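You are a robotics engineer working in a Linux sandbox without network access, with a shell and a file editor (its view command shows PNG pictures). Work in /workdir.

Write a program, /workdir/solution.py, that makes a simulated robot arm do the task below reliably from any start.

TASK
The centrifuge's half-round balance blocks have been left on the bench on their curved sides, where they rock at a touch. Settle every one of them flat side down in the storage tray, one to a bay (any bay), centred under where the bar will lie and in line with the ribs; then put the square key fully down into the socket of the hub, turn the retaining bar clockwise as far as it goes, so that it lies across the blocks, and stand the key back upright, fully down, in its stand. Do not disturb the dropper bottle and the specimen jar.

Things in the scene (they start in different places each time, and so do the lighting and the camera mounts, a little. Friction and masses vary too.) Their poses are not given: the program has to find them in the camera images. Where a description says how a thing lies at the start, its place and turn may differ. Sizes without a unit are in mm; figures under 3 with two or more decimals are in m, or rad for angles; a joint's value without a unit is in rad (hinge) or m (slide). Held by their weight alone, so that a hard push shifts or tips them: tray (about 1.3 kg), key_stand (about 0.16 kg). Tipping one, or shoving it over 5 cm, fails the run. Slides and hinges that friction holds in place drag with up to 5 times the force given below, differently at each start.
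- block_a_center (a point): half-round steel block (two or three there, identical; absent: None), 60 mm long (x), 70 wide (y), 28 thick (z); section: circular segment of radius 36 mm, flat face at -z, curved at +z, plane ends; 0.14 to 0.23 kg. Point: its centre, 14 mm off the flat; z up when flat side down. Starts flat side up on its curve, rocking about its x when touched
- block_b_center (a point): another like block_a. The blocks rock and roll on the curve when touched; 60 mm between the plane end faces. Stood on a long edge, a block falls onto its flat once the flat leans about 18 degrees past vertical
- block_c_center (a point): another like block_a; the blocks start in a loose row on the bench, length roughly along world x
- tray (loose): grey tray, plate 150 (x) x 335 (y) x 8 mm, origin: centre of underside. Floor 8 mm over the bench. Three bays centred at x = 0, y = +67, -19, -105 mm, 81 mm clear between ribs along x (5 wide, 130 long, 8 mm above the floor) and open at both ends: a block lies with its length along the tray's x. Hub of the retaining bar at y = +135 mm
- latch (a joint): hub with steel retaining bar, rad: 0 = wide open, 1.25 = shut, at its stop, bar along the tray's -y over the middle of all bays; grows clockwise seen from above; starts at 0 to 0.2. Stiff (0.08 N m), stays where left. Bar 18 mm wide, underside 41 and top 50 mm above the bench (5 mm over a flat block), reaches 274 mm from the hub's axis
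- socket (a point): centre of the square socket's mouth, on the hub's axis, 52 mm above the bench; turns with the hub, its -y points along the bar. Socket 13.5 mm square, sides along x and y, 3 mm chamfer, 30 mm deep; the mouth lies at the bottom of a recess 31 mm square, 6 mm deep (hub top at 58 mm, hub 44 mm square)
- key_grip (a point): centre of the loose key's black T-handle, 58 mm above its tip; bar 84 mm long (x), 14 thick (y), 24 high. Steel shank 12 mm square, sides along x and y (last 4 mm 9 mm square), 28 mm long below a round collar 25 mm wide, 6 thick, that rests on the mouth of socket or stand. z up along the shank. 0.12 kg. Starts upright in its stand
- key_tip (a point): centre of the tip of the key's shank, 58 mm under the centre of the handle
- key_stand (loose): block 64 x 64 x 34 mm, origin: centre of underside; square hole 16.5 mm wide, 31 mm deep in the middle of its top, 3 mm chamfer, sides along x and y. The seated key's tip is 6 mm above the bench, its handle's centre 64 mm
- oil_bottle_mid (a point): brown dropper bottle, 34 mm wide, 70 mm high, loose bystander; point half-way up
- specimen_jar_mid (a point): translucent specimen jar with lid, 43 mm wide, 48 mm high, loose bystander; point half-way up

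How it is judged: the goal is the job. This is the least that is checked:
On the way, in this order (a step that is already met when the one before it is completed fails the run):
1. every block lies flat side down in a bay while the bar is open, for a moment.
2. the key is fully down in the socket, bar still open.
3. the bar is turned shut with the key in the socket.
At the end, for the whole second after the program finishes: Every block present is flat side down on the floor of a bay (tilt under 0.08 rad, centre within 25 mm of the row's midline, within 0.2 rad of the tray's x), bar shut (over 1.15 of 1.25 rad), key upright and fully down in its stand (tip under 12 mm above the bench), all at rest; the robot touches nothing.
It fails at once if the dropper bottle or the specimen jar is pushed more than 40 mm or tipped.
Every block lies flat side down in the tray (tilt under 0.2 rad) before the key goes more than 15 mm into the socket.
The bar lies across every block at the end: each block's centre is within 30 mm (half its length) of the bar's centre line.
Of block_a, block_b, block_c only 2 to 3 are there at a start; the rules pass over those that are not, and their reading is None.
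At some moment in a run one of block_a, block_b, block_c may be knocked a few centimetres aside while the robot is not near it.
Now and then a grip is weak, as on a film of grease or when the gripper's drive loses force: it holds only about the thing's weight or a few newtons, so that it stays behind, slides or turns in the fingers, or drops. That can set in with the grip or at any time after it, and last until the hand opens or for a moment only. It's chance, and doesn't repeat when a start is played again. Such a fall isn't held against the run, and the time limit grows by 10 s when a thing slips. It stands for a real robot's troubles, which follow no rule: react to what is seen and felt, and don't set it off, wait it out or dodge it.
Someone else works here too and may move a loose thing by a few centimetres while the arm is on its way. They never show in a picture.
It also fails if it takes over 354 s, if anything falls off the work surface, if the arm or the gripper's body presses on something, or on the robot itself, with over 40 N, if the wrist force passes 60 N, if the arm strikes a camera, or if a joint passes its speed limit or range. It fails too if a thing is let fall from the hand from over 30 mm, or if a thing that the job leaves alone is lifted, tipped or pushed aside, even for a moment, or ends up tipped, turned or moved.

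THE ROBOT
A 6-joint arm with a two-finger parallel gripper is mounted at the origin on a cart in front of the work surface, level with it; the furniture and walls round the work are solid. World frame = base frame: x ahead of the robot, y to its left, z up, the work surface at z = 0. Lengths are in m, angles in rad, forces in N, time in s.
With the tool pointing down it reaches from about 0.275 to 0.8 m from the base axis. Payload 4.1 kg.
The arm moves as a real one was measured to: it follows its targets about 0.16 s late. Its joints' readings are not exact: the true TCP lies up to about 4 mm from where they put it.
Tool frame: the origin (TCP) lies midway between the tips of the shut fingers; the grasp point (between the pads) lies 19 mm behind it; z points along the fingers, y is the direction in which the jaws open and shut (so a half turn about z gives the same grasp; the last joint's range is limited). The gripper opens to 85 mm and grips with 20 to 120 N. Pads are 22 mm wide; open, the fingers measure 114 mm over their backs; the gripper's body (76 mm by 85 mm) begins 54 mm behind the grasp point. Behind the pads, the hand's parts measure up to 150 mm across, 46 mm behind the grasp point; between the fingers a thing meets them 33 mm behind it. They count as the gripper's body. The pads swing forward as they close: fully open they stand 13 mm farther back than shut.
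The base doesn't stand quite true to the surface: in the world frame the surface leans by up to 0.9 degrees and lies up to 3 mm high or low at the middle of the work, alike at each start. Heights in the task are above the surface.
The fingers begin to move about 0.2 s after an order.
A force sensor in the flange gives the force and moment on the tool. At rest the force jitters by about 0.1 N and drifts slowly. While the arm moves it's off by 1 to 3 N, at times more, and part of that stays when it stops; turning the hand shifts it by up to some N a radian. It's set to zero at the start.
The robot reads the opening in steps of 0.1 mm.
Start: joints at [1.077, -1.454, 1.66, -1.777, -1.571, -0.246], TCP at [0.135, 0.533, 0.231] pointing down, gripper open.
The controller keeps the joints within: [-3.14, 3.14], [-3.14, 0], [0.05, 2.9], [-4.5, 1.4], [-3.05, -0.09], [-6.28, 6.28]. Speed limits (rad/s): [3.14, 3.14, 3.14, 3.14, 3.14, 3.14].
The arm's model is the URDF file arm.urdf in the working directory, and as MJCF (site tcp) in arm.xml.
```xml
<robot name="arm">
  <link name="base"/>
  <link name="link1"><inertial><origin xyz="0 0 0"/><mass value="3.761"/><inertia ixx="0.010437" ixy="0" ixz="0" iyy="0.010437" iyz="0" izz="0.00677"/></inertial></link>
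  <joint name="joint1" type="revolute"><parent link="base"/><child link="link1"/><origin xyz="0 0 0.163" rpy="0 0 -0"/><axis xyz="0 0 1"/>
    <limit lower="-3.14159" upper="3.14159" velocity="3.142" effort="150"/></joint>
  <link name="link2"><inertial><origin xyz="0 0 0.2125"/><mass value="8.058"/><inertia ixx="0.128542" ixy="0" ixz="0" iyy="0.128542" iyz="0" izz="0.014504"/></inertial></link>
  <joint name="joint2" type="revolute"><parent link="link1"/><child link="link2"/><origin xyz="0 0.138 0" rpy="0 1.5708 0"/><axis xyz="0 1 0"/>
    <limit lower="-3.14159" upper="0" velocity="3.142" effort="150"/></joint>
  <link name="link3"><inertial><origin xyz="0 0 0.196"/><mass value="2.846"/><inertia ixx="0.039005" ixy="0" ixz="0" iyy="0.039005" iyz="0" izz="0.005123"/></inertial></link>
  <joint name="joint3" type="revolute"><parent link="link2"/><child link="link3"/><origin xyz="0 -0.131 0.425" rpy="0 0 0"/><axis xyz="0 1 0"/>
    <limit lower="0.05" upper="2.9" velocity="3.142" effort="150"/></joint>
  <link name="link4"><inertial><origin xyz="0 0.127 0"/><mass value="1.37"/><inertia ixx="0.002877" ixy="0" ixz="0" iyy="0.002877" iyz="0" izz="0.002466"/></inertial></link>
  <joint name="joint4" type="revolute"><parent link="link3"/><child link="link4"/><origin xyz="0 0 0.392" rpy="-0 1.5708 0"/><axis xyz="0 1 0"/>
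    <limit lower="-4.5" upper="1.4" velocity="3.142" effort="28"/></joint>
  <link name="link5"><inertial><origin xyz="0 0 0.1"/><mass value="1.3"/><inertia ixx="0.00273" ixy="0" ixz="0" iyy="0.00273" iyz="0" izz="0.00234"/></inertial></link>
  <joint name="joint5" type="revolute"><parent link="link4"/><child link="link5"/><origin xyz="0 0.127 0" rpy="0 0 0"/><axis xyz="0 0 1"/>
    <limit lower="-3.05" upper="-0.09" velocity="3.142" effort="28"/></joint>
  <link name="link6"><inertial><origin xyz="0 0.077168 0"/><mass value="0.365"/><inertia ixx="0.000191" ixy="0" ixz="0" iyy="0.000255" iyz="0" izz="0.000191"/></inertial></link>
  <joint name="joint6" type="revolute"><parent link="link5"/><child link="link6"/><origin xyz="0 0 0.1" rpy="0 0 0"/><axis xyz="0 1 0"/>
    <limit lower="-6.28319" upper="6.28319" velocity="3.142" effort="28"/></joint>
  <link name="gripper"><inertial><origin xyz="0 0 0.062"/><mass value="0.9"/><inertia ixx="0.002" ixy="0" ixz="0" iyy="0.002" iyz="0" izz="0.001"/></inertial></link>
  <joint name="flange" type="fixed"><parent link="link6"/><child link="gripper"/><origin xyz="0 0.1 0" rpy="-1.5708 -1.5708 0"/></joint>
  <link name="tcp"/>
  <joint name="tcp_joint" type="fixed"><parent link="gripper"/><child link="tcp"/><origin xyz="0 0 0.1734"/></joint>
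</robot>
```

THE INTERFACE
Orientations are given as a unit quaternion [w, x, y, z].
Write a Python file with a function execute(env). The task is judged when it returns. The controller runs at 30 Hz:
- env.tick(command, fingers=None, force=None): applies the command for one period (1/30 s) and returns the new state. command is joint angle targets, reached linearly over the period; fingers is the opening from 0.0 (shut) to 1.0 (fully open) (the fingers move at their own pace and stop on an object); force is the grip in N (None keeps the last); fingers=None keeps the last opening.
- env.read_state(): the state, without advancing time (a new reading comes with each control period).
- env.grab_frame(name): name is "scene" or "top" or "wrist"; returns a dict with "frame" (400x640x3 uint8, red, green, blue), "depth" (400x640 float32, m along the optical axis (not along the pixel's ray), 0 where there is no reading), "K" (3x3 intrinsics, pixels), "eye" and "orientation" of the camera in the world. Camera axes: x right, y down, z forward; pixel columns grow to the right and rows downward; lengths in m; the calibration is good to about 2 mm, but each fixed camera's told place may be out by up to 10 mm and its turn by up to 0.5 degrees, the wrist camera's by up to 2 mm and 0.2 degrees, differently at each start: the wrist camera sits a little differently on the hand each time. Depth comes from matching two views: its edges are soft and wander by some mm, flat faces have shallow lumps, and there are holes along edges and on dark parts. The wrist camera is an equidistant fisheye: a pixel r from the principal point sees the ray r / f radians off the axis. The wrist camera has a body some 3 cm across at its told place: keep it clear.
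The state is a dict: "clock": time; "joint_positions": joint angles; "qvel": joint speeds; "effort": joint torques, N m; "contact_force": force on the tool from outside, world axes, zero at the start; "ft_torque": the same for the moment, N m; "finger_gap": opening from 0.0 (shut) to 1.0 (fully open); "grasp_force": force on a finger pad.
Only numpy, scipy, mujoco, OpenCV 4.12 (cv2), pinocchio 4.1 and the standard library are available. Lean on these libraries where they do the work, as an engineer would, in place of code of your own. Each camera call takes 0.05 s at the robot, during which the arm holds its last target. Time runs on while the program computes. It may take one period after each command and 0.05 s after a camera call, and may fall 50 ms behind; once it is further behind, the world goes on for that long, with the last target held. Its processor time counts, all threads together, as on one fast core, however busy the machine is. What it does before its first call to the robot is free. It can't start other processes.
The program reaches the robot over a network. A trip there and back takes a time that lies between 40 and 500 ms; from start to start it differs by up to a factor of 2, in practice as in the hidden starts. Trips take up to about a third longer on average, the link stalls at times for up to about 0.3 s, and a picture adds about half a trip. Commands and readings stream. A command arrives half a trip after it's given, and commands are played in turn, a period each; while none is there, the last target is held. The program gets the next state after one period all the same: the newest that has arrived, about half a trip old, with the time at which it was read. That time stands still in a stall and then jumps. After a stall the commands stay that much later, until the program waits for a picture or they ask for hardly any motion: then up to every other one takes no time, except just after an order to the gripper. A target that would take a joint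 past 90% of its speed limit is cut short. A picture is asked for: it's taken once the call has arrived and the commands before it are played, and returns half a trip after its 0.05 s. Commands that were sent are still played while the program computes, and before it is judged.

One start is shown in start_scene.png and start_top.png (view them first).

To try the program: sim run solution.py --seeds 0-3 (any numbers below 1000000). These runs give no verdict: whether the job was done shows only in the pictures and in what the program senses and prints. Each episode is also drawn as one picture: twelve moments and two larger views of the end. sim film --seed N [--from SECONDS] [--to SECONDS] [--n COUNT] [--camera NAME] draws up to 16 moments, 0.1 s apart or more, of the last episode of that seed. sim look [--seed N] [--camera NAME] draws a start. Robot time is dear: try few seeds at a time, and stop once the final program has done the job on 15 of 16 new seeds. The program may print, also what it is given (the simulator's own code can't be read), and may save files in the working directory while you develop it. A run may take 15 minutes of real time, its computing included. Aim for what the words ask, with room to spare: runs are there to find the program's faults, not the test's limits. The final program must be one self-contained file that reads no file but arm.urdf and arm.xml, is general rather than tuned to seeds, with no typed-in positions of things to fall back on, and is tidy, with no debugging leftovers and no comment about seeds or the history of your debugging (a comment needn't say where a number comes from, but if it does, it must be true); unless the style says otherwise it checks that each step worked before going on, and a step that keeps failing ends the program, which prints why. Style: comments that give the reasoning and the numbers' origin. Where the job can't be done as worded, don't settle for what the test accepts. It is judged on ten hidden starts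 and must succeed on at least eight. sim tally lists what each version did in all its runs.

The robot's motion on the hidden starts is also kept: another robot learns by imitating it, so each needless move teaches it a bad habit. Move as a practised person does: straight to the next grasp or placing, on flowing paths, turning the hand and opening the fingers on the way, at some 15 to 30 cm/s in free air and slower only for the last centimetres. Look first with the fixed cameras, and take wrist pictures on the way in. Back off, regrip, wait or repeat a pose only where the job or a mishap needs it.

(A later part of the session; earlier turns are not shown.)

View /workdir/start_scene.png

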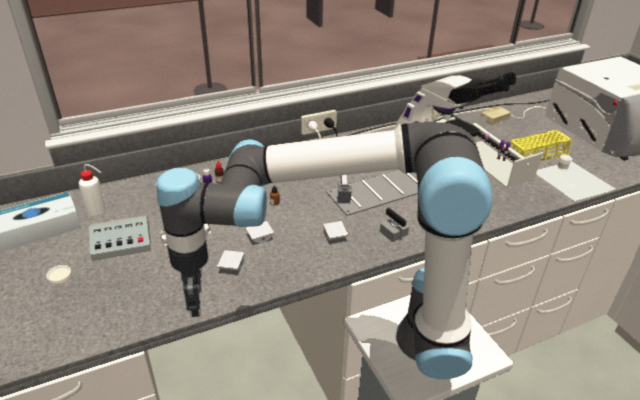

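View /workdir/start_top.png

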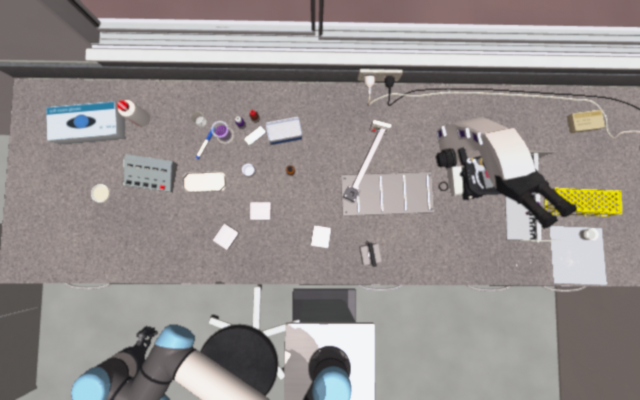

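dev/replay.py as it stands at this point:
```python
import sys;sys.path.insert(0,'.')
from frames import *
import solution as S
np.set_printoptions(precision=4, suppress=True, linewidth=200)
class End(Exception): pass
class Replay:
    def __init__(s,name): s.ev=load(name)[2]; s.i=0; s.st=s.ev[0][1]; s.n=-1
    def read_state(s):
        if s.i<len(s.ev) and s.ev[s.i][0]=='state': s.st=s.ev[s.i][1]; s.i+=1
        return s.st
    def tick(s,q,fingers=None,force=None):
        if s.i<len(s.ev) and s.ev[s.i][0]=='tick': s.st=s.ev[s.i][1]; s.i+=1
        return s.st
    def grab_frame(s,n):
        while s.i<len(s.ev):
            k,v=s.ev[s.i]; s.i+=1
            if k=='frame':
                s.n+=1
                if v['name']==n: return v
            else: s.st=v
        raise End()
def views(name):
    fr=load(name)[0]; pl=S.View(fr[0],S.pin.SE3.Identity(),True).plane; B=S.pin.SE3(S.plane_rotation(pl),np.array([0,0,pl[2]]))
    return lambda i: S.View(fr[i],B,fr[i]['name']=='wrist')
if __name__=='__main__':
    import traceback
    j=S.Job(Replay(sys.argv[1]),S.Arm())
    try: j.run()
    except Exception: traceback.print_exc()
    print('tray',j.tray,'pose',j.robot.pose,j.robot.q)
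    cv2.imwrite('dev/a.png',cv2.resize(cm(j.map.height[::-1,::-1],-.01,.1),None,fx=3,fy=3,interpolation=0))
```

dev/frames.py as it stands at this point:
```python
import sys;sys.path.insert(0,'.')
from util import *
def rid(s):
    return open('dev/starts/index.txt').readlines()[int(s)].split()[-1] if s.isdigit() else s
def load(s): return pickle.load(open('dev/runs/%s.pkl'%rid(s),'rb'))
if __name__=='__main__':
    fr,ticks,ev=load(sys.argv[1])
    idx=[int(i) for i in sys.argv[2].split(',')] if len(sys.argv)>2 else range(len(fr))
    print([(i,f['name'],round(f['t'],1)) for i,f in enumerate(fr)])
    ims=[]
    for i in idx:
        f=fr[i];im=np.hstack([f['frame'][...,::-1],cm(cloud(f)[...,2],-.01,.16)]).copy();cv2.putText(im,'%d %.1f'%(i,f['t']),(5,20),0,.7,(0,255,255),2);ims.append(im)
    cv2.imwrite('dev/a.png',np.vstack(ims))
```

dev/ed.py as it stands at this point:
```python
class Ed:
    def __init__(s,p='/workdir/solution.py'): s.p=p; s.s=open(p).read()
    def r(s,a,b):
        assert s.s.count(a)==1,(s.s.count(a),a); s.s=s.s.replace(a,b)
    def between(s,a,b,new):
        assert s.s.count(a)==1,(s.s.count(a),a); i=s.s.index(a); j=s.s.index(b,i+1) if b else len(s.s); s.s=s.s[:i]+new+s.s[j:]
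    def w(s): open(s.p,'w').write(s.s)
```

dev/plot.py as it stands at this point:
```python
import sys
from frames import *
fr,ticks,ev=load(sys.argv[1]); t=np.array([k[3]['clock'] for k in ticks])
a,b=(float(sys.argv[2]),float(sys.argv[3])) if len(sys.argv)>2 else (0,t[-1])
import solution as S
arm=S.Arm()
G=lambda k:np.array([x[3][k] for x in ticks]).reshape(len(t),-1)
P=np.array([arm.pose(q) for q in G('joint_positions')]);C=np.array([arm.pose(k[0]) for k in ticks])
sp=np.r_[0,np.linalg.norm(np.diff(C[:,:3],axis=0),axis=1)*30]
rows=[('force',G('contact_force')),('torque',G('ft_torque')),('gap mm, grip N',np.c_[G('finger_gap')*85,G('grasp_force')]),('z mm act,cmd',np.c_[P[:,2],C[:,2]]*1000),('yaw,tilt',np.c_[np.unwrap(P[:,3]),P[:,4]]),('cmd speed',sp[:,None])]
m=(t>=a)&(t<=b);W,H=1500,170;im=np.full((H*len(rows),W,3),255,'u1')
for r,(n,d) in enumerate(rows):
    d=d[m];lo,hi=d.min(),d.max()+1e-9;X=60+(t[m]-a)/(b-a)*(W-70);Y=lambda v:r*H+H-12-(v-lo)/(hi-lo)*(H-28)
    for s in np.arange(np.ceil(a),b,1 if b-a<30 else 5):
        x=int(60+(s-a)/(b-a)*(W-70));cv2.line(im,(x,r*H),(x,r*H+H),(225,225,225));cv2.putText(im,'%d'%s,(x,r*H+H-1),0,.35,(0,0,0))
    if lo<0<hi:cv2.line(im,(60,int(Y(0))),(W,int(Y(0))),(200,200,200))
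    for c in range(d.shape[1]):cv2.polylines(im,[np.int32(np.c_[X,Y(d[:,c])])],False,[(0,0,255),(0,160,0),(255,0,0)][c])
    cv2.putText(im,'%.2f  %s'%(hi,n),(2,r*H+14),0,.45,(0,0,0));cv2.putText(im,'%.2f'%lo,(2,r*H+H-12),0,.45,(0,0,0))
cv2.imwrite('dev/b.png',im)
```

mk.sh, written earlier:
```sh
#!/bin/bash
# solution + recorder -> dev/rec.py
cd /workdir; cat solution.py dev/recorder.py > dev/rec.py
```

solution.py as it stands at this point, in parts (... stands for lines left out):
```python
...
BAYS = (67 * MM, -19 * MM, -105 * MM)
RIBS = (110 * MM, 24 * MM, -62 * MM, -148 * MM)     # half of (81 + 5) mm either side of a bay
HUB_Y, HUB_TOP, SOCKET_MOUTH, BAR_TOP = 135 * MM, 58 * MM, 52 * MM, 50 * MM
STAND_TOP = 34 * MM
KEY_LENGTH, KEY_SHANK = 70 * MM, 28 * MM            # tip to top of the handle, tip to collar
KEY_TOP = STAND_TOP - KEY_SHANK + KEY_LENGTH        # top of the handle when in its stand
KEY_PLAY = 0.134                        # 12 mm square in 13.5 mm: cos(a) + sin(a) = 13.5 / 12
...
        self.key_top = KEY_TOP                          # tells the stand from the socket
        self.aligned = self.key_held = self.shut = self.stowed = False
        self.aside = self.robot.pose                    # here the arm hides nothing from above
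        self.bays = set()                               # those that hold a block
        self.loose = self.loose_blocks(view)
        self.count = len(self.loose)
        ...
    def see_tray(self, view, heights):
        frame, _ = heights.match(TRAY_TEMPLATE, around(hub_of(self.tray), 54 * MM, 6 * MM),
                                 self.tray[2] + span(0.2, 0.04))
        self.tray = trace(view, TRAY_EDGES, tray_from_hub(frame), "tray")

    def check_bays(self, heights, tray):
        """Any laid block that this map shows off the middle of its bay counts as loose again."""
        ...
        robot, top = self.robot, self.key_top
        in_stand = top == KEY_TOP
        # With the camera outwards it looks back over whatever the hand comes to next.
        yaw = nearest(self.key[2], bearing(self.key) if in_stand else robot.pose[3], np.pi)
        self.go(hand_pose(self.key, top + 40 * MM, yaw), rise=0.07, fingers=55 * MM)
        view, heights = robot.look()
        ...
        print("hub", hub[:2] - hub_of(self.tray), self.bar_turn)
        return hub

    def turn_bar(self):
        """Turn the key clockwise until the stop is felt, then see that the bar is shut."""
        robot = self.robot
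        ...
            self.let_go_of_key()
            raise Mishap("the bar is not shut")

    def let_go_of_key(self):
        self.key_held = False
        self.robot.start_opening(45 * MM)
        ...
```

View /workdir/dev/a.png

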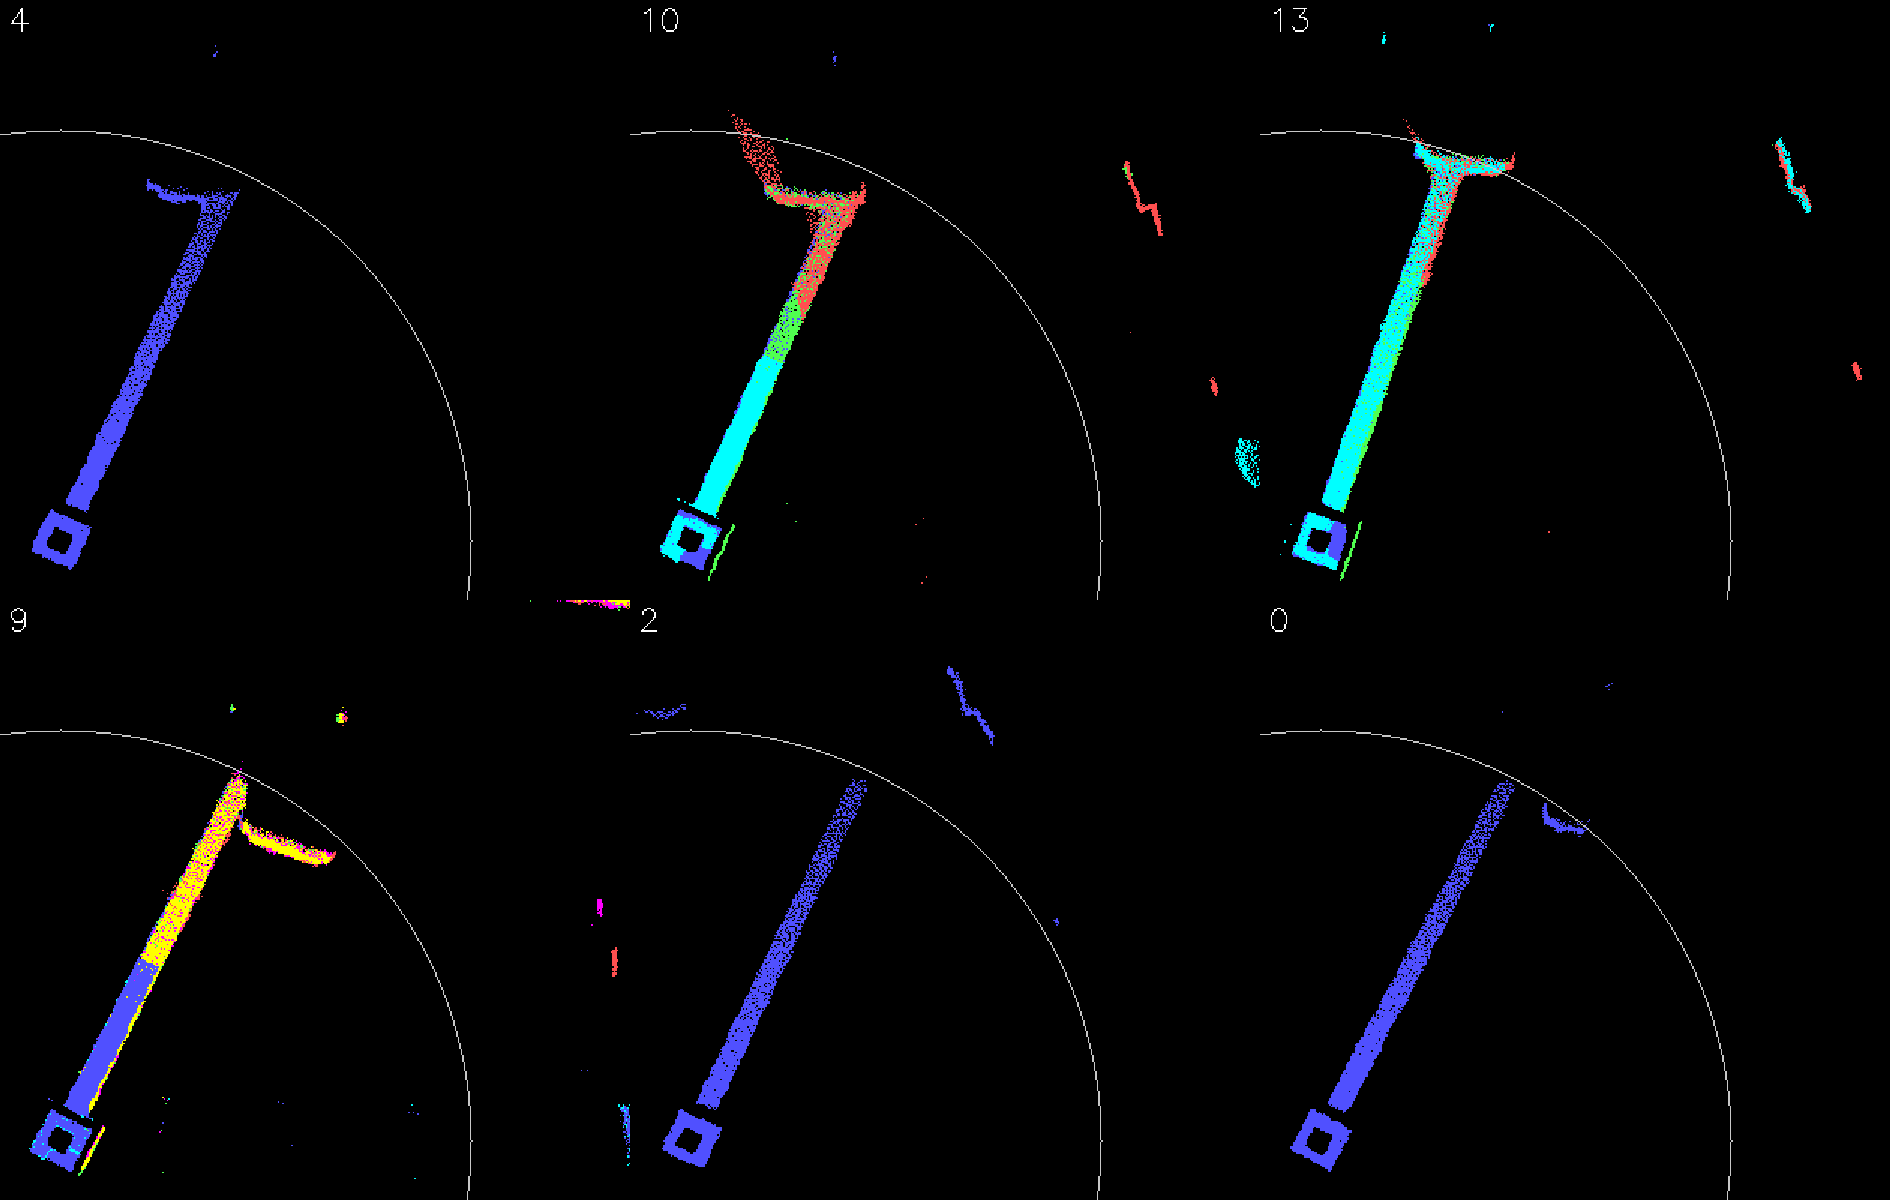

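```bash
cd /workdir; cat > dev/t9.py <<'E'
from replay import *
arm=S.Arm()
for seed in sys.argv[1:]:
    fr,ticks,ev=load(seed);i=[k for k,t in enumerate(ticks) if t[2]==70][0];s0=ticks[i-60][3];y0=arm.pose(ticks[i][0])[3]
    print(seed,' '.join('%.2f:%.2f'%(S.wrap(y0-arm.pose(t[3]['joint_positions'])[3]),t[3]['ft_torque'][2]-s0['ft_torque'][2]) for t in ticks[i+10:i+110:3]))
E
python3 dev/t9.py 1 4 10 13 9; python3 - <<'E'
import sys;sys.path.insert(0,'dev')
from frames import *
ims=[]
for s,ids in(('10',(9,14)),('13',(9,14)),('9',(9,14))):
    fr=load(s)[0]
    for i in ids: ims.append(cv2.resize(fr[i]['frame'][60:360,440:640,::-1],None,fx=1.6,fy=1.6))
cv2.imwrite('dev/a.png',np.hstack(ims))
E
```

View /workdir/dev/a.png

```text
1 0.01:0.00 0.05:0.01 0.10:0.03 0.18:0.13 0.30:0.26 0.40:0.25 0.51:0.26 0.62:0.23 0.72:0.24 0.82:0.21 0.94:0.22 1.05:0.19 1.15:0.18 1.22:0.14 1.27:0.14 1.29:0.13 1.31:0.15 1.33:0.11 1.35:0.12 1.37:0.14 1.38:0.14 1.40:0.13 1.41:0.14 1.43:0.24 1.44:0.33 1.46:0.37 1.48:0.42 1.49:0.49 1.51:0.56 1.52:0.54 1.50:0.24 1.44:0.06 1.26:-0.11 1.26:-0.09
4 -0.00:0.01 0.03:0.00 0.08:0.02 0.15:0.05 0.25:0.42 0.34:0.44 0.47:0.44 0.58:0.43 0.69:0.42 0.80:0.42 0.91:0.41 1.01:0.41 1.10:0.39 1.17:0.35 1.21:0.36 1.24:0.36 1.26:0.35 1.28:0.34 1.29:0.34 1.31:0.33 1.32:0.34 1.34:0.34 1.36:0.34 1.37:0.34 1.38:0.33 1.40:0.43 1.42:0.47 1.43:0.53 1.45:0.56 1.46:0.61 1.48:0.63 1.50:0.69 1.51:0.67 1.50:0.44
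10 0.01:-0.01 0.04:0.02 0.11:0.04 0.20:0.21 0.30:0.41 0.41:0.41 0.51:0.39 0.60:0.40 0.73:0.39 0.83:0.35 0.96:0.33 1.07:0.34 1.16:0.32 1.23:0.30 1.28:0.30 1.31:0.28 1.33:0.28 1.35:0.30 1.37:0.27 1.39:0.25 1.40:0.27 1.42:0.40 1.44:0.44 1.46:0.51 1.48:0.54 1.50:0.60 1.52:0.62 1.53:0.67 1.53:0.52 1.50:0.27 1.46:0.15 1.35:-0.04 1.21:-0.08 1.21:-0.09
13 0.03:0.00 0.07:0.03 0.16:0.04 0.24:0.35 0.36:0.31 0.47:0.28 0.57:0.26 0.69:0.26 0.79:0.25 0.90:0.27 1.02:0.23 1.13:0.23 1.23:0.20 1.31:0.20 1.36:0.18 1.39:0.17 1.42:0.15 1.44:0.15 1.46:0.16 1.47:0.13 1.49:0.29 1.51:0.33 1.52:0.39 1.54:0.44 1.56:0.50 1.58:0.49 1.57:0.39 1.53:0.14 1.46:-0.02 1.31:-0.09 1.30:-0.11 1.30:-0.07 1.30:-0.08 1.30:-0.09
9 0.02:-0.00 0.07:0.04 0.14:0.05 0.24:0.36 0.33:0.74 0.45:0.95 0.56:0.86 0.66:0.68 0.78:0.44 0.90:0.03 0.98:-0.19 1.10:-0.35 1.19:-0.19 1.24:-0.06 1.27:0.01 1.29:0.02 1.31:0.02 1.33:-0.01 1.35:0.01 1.37:-0.01 1.38:0.01 1.40:-0.00 1.42:-0.00 1.44:0.00 1.46:0.01 1.48:0.02 1.50:0.05 1.51:0.07 1.53:0.05 1.55:0.07 1.56:0.06 1.58:0.08 1.58:0.06 1.55:0.03
```

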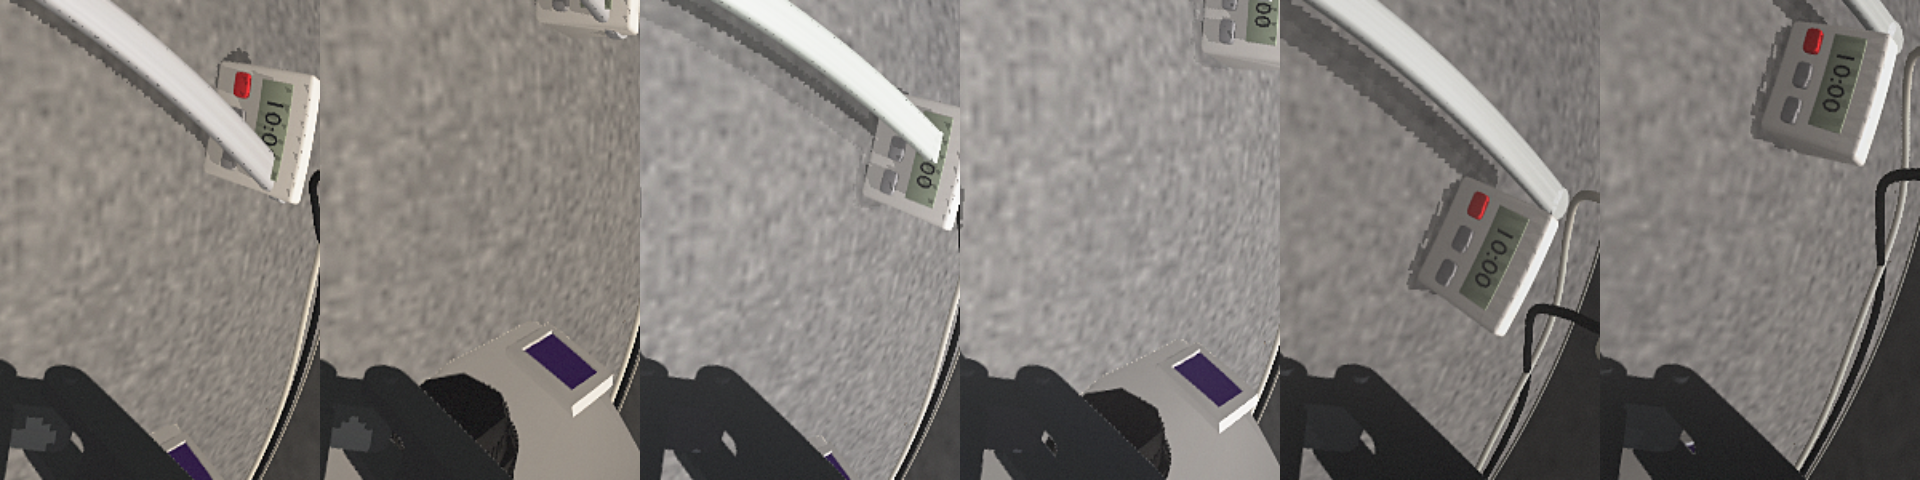

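```bash
cd /workdir; cat > dev/e6.py <<'E'
from ed import Ed
e=Ed()
e.r("STAND_TOP = 34 * MM\n","BAR_UNDERSIDE, BAR_REACH = 41 * MM, 274 * MM\nSTAND_TOP = 34 * MM\n")
e.r("        self.bays = set()   ","        self.bar_level = np.zeros((0, 2))               # points seen at the height of the bar\n        self.bays = set()   ")
e.r('''        self.tray = trace(view, TRAY_EDGES, tray_from_hub(frame), "tray")
''','''        before, self.tray = self.tray, trace(view, TRAY_EDGES, tray_from_hub(frame), "tray")
        if np.linalg.norm(self.tray[:2] - before[:2]) > 8 * MM:
            self.bar_level = self.bar_level[:0]             # they show the bar where it no longer is
        level = view.solid & (view.height > BAR_UNDERSIDE - 3 * MM) & (view.height < BAR_TOP + 3 * MM)
        self.bar_level = np.r_[self.bar_level, view.points[level][:, :2]]
''')
e.r("bearing(self.key) if in_stand else robot.pose[3], np.pi)","bearing(self.key) if in_stand else 0.5, np.pi)")
e.between("    def turn_bar(self):","    def let_go_of_key",'''    def in_the_way(self):
        """Whatever stands in or near the rest of the bar's sweep, as (distance, turn) from the hub."""
        x, y = to_local(np.r_[hub_of(self.tray), self.tray[2] + self.bar_turn], self.bar_level).T
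        distance, turn = np.hypot(x, y), np.arctan2(-x, -y)
        # 20 mm from its middle is clear of the bar's own soft edges.
        near = (-x > 20 * MM) & (turn < self.bar_turn) & (distance > 0.2) & (distance < BAR_REACH + 20 * MM)
        return distance[near], turn[near]

    def draw_tray(self, away, distance):
        """Draw the tray by the seated key, to put this much more room between the hub and a heading."""
        robot = self.robot
        # Drawn more across its length, the tray swivels, and its middle moves only about half as far.
        direction = heading((away + nearest(self.tray[2], away)) / 2)
        pull = -direction * distance / (direction @ heading(away))
        self.drawn += np.linalg.norm(pull)
        if self.drawn > 70 * MM:
            raise Failure("something stands in the bar's way, and the tray may not be moved that far")
        print(f"Something stands in the bar's way: drawing the hub {np.linalg.norm(pull) / MM:.0f} mm away from it.")
        robot.move((robot.pose + (*pull, 0, 0, 0), NEAR / 3))
        before = self.tray
        self.key[:2] += pull
        self.tray = tray_from_hub(np.r_[hub_of(self.tray) + pull, self.tray[2] - to_local(self.tray, self.tray[:2] + pull)[0] / 0.25])
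        robot.wait(0.1)
        view, heights = robot.look()
        guess = self.tray
        self.see_tray(view, heights)
        print("drawn", self.tray - before, self.tray - guess)
        self.see_bar(view, heights)

    def turn_key(self, careful):
        """Turn clockwise until resistance is felt, slowly for the first `careful` rad; then unwind."""
        robot, start = self.robot, self.robot.pose
        *axis, top = start[:3] + hand_rotation(start) @ self.in_hand[0]
        square = nearest(self.tray[2], start[3] - self.bar_turn, np.pi / 2)     # the shut socket's yaw
        # The key takes up its play, and the pads twist by 0.05 to 0.17 rad, before the stop is met.
        earliest, latest = square - KEY_PLAY - 0.03, square - KEY_PLAY - 0.35
        yaw, rate, rest, drag, felt = start[3], 0.0, robot.state["ft_torque"][2], [], False
        while yaw > latest and not felt and abs(robot.gap - robot.holding) < 4 * MM:
            top_rate = 0.4 if start[3] - yaw < careful else 1.1
            rate = min(rate + 3 * DT, top_rate, np.sqrt(0.18 ** 2 + 2 * 2.5 * max(yaw - earliest, 0)))
            yaw -= rate * DT
            robot.step_to(self.key_pose(axis, top, yaw))
            reached = nearest(self.arm.pose(robot.state["joint_positions"])[3], yaw)
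            torque = robot.state["ft_torque"][2] - rest
            if earliest < reached < start[3] - KEY_PLAY - 0.15:
                drag.append(torque)
            # The hinge drags with 0.4 N m at most; at about 1 N m the key jumps round in the socket.
            felt = torque > (np.median(drag[-15:]) + 0.2 if len(drag) > 5 and reached < earliest else 0.6)
        print("turned", felt, yaw - earliest, reached - earliest, start[3] - reached, np.median(drag or [0]), torque)
        # Back to the middle of the play, so that the key comes out freely.
        robot.move((self.key_pose(axis, top, min(max(reached + 0.22, yaw), square - KEY_PLAY / 3) if reached < earliest
                                  else reached + 0.25), NEAR))
        self.key[2] = robot.pose[3]
        return felt

    def turn_bar(self):
        """Turn the bar to its stop, making room for it if need be, and see that it is shut."""
        robot = self.robot
        robot.set_fingers(0, TURNING_GRIP)
        distance, turn = self.in_the_way()
        careful, lacking = 0.0, 0.0
        if len(distance) > 20:
            nearest_edge = np.percentile(distance, 5)
            away = self.tray[2] + self.bar_turn - np.pi / 2 - np.median(turn[distance < nearest_edge + 10 * MM])
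            careful, lacking = np.percentile(turn, 95) + KEY_PLAY + 0.15, BAR_REACH + 5 * MM - nearest_edge
            print("way", len(distance), nearest_edge, careful, away)
        for _ in range(4):
            if lacking > 2 * MM:
                self.draw_tray(away, lacking)
            felt = self.turn_key(careful)
            view, heights = robot.look()
            self.see_tray(view, heights)
            self.see_bar(view, heights)
            self.shut = self.bar_turn < (0.04 if felt else 0.02)
            if self.shut:
                return
            if not felt or self.bar_turn < 0.3:
                break
            # Stopped short, well before the blocks: its tip has met something.
            away, lacking, careful = self.tray[2] + self.bar_turn - np.pi / 2, 9 * MM, 0.7
        self.let_go_of_key()
        raise Mishap("the bar is not shut")

''')
e.r("        self.bays = set()   ","        self.drawn = 0.0                                # how far the hub has been drawn aside\n        self.bays = set()   ")
e.w()
E
python3 dev/e6.py; python3 dev/plot.py 9 39 46; dev/mk.sh; sim run dev/rec.py --seeds 0,6,9 | grep -v -E " (held|landed|stowed|stand|key|seen) "
```

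View /workdir/dev/b.png

```text
seed 0: ran (59.35 s, 0.63 s of it while the program computed)
  peaks (forces smoothed over 0.04 s; joint_speed as a share of its limit): {'wrist_N': 15.16, 'joint_speed': 0.62}; upsets: ['block_a knocked at 50.1 s']
  printed:
    0.0 plan 0.3012 [ 0.518   0.309   0.023   1.5708 -1.117 ] [0.518  0.297  0.0434 1.5708 1.0472]
    14.8 laid [-0.0001  0.0003] 0.022 -0.0001 1.0
    14.8 plan 0.6638 [0.4161 0.3887 0.023  0.3708 0.9076] [ 0.504   0.259   0.0434  1.1562 -1.2566]
    30.4 laid [0.0001 0.0003] 0.022 -0.0008 0.9983
    35.2 Mishap: the load slipped out of the fingers.
    40.6 in hand [ 0.0001  0.0009 -0.0075] -0.0063
    40.6 bay 0.067 0.001 0.125 0.125
    40.6 bay -0.019 -0.002 0.2 0.2
    40.6 hub [-0.0004  0.0002] 1.0889
    43.8 seated [-2.6728  0.6013 10.3298] 0.0
    43.8 way 2191 0.2605 0.5713 -0.8407
    43.8 Something stands in the bar's way: drawing the hub 20 mm away from it.
    44.9 drawn [-0.0062  0.0062  0.0757] [ 0.0009 -0.0019  0.0016]
    44.9 hub [-0.0009  0.0009] 1.0889
    48.5 turned True -0.2046 -0.1435 1.3206 0.3542 0.5231
    49.1 hub [0.     0.0006] -0.0025
    51.6 in hand [-0.0001  0.0008 -0.0074] -0.0068
    54.9 seated [-3.5324  2.4674 11.8134] -0.0002
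    56.0 inspect [-0.002  -0.004   0.0225] 0.0176
    56.0 bay 0.067 0.001 0.0161 0.0161
    56.0 bay -0.019 -0.06 0.2268 0.5951
    57.7 Stopped: a block has left its bay with the bar shut.
    rec 0.432632
seed 6: ran (54.64 s, 0.51 s of it while the program computed)
  peaks (forces smoothed over 0.04 s; joint_speed as a share of its limit): {'wrist_N': 16.04, 'joint_speed': 0.7}; upsets: ['block_a knocked at 20.5 s']
  printed:
    0.0 plan 0.8865 [0.5291 0.0937 0.023  3.0108 0.9076] [ 0.517   0.092   0.0434  2.2254 -1.2566]
    16.3 laid [0.0002 0.0004] 0.0219 0.0097 0.9982
    16.3 plan 0.7943 [0.553  0.2912 0.023  3.1924 0.9076] [ 0.566   0.2169  0.0434  2.407  -1.2566]
    31.7 laid [0.0003 0.0001] 0.0219 0.0017 0.9967
    37.1 in hand [-0.0008  0.001  -0.0074] -0.003
    37.1 bay 0.067 0.0 0.125 0.125
    37.1 bay -0.019 -0.003 0.2 0.2
    37.1 hub [-0.0003 -0.0001] 1.0579
    40.5 seated [-3.468   1.3144 10.0455] -0.0001
    40.5 way 1978 0.25 0.6435 -0.7839
    40.5 Something stands in the bar's way: drawing the hub 31 mm away from it.
    41.9 drawn [-0.0107  0.0113  0.1206] [ 0.002  -0.0014  0.0046]
    41.9 hub [-0.0008  0.0007] 1.0524
    45.2 turned True -0.1499 -0.0696 1.1708 0.2178 0.4962
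    45.8 hub [-0.0001  0.0005] -0.0015
    47.9 in hand [-0.0008  0.0008 -0.0073] -0.0049
    51.6 seated [-3.1198  1.2611 11.3691] -0.0003
    52.7 inspect [-0.002 -0.002  0.005] 0.0061
    52.7 bay 0.067 0.001 0.1038 0.1038
    52.7 bay -0.019 -0.001 0.0044 0.0044
    rec 0.411897
seed 9: ran (91.76 s, 0.98 s of it while the program computed)
  peaks (forces smoothed over 0.04 s; joint_speed as a share of its limit): {'wrist_N': 15.36, 'joint_speed': 0.66}; upsets: ['tray was moved 22 mm at 17.8 s', 'block_c knocked at 40.5 s']
  printed:
    0.0 plan 0.3944 [0.4743 0.2209 0.0234 1.6508 0.9076] [ 0.4754  0.233   0.0434  1.6508 -1.2566]
    11.7 Mishap: the load slipped out of the fingers.
    20.4 laid [0.0004 0.0004] 0.022 0.0048 1.0
    20.4 plan 0.2913 [ 0.5789  0.3288  0.0234  1.9708 -1.117 ] [0.5739 0.3158 0.0434 1.9708 1.0472]
    35.6 laid [-0.0001  0.0001] 0.022 0.0041 0.9967
    35.6 plan 0.508 [ 0.5162  0.0282  0.023   0.6108 -1.117 ] [0.5019 0.0106 0.0434 0.6108 1.0472]
    50.0 laid [-0.      0.0002] 0.0219 0.0001 0.9967
    55.9 in hand [-0.0012  0.0011 -0.0072] -0.009
    55.9 bay 0.067 0.0 0.0 0.0
    55.9 bay -0.105 -0.001 0.0 0.0
    55.9 bay -0.019 -0.024 0.0 0.5
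    57.5 in hand [-0.0014  0.0012 -0.0073] -0.014
    60.9 seated [-2.4867  0.7643 11.2669] -0.0004
    68.8 laid [0.0001 0.0005] 0.0219 0.0022 1.0
    74.8 in hand [-0.0016  0.0012 -0.0071] -0.0112
    74.8 bay 0.067 -0.001 0.0 0.0
    74.8 bay -0.105 0.001 0.0 0.0
    74.8 bay -0.019 0.0 0.0 0.0
    74.8 hub [-0.0006  0.    ] 1.1109
    78.1 seated [-1.4881  0.756   7.9443] -0.0004
    78.1 way 5024 0.2384 0.5697 -0.5065
    78.1 Something stands in the bar's way: drawing the hub 43 mm away from it.
    79.7 drawn [-0.0183  0.0122  0.1728] [ 0.002  -0.0004  0.0105]
    79.7 hub [-0.0001 -0.0002] 1.105
    82.8 turned True -0.127 -0.0731 1.1752 0.076 0.2977
    83.4 hub [-0.0001 -0.0004] 0.0013
    85.1 in hand [-0.0016  0.0013 -0.007 ] -0.0111
    88.7 seated [-1.8619  1.1259 11.1164] -0.0004
    89.8 inspect [ 0.     -0.004   0.0225] 0.0128
    89.8 bay 0.067 0.0 0.0722 0.0722
    89.8 bay -0.105 -0.007 0.0287 0.0609
    89.8 bay -0.019 -0.001 0.0319 0.0319
    rec 0.406067
seed 0 drawn, picture: /workdir/pics/film_32_0.png
seed 6 drawn, picture: /workdir/pics/film_32_6.png
seed 9 drawn, picture: /workdir/pics/film_32_9.png
3 run
```

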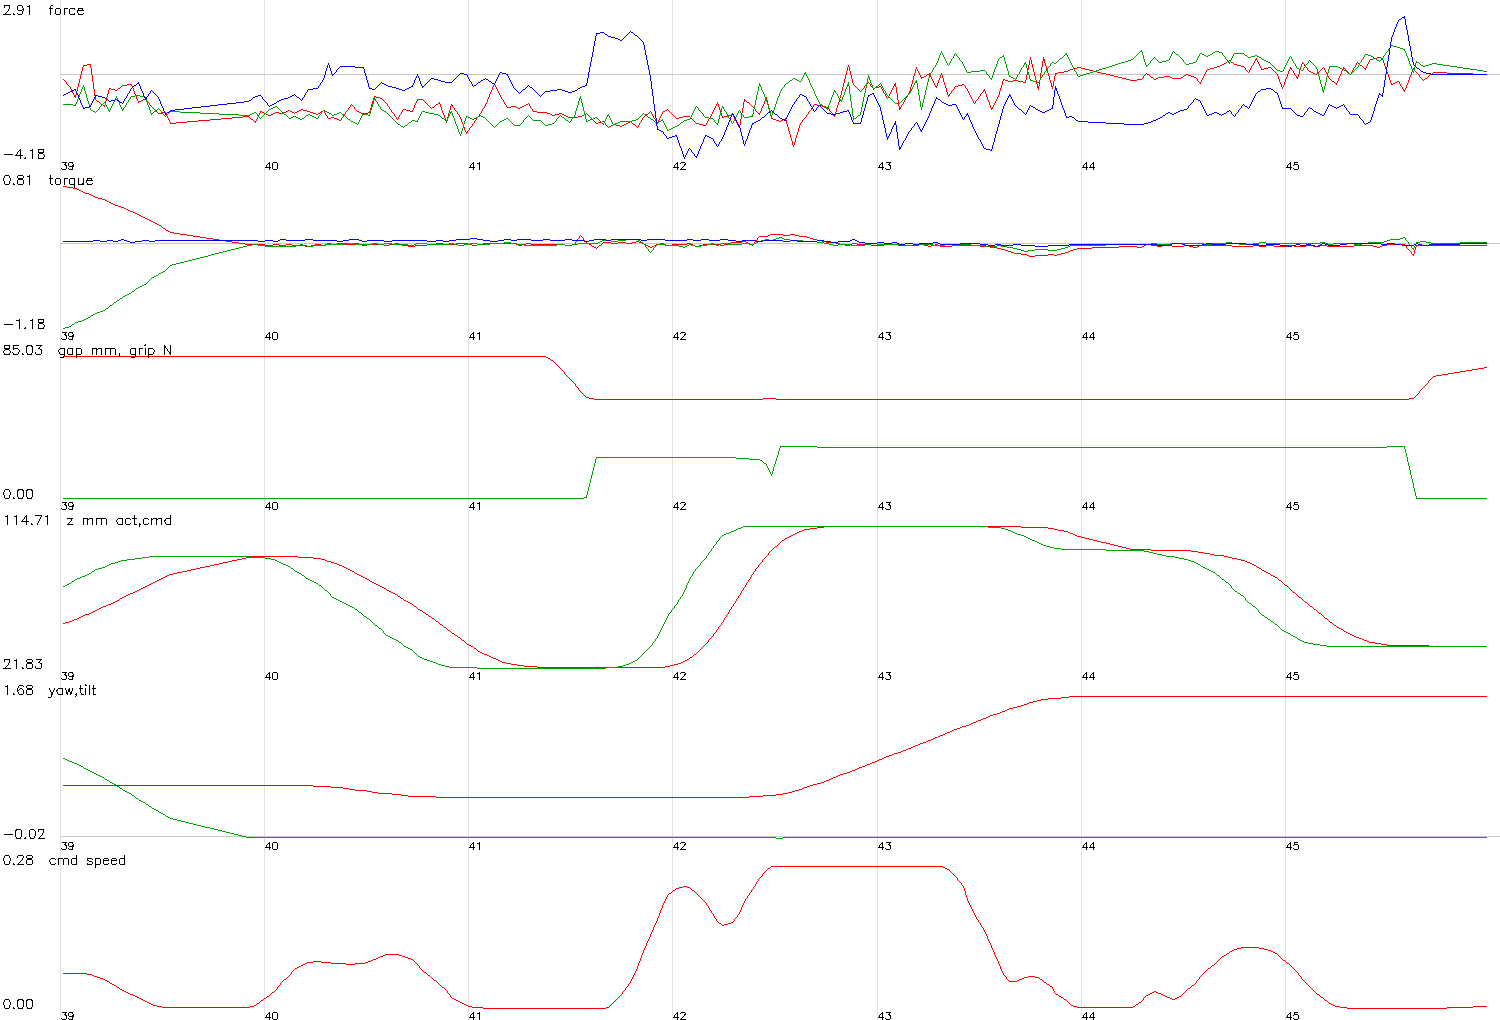

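View /workdir/pics/film_32_0.png

```bash
cd /workdir; python3 dev/replay.py 0 2>&1 | tail -12; python3 dev/frames.py 0=-1 2>/dev/null; python3 dev/frames.py 0 -1; python3 dev/plot.py 0 32 50
```

View /workdir/dev/a.png

View /workdir/dev/b.png

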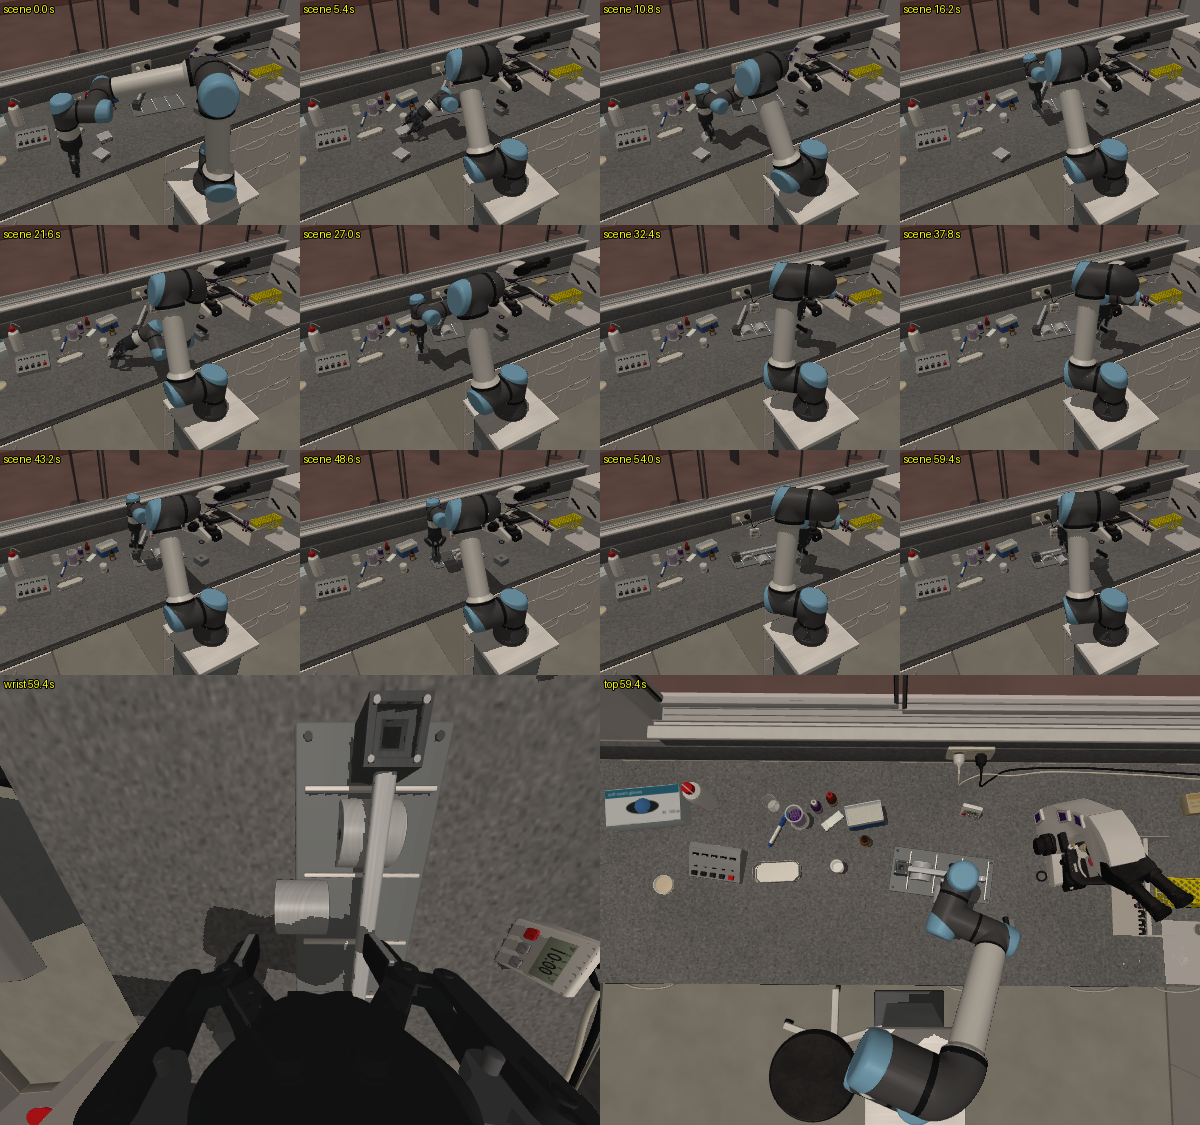

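```text
hub [-0.0009  0.0009] 1.0888711831419795
turned True -0.2046094345397237 -0.14346721668723672 1.3206447323188453 0.35421996964642355 0.523109277444251
hub [0.     0.0006] -0.0025221480758922665
in hand [-0.0001  0.0008 -0.0074] -0.006840427456509313
stand 0.04285714402794838 [ 0.    -0.002 -0.05 ]
seated [-3.5324  2.4674 11.8134] -0.00016470290252723618
stowed [0.076  0.0759 0.0757 0.0759 0.076  0.0762 0.076  0.0757 0.0763 0.0762 0.076  0.0758 0.076 ]
inspect [-0.002  -0.004   0.0225] 0.017550887539982796
bay 0.067 0.001 0.016148746 0.016148746
bay -0.019 -0.06 0.22676034 0.59508103
landed flat [-0.0041  0.002 ] 0.022088416828935156 -0.003190750483720972
tray [ 0.6464 -0.0838 -0.1278] pose [ 0.5848 -0.0839  0.0915  1.444  -0.    ] [-0.3927 -1.2175  1.7849 -2.1432 -1.5606 -1.8367]
[(0, 'wrist', 0), (1, 'top', 0), (2, 'wrist', 2.7), (3, 'wrist', 8.7), (4, 'wrist', 13.0), (5, 'top', 14.4), (6, 'wrist', 14.8), (7, 'wrist', 17.6), (8, 'wrist', 24.0), (9, 'wrist', 28.2), (10, 'wrist', 30.4), (11, 'wrist', 32.4), (12, 'wrist', 36.6), (13, 'wrist', 40.6), (14, 'wrist', 44.9), (15, 'wrist', 49.1), (16, 'wrist', 51.6), (17, 'wrist', 56.0), (18, 'top', 56.0), (19, 'wrist', 57.7)]
```

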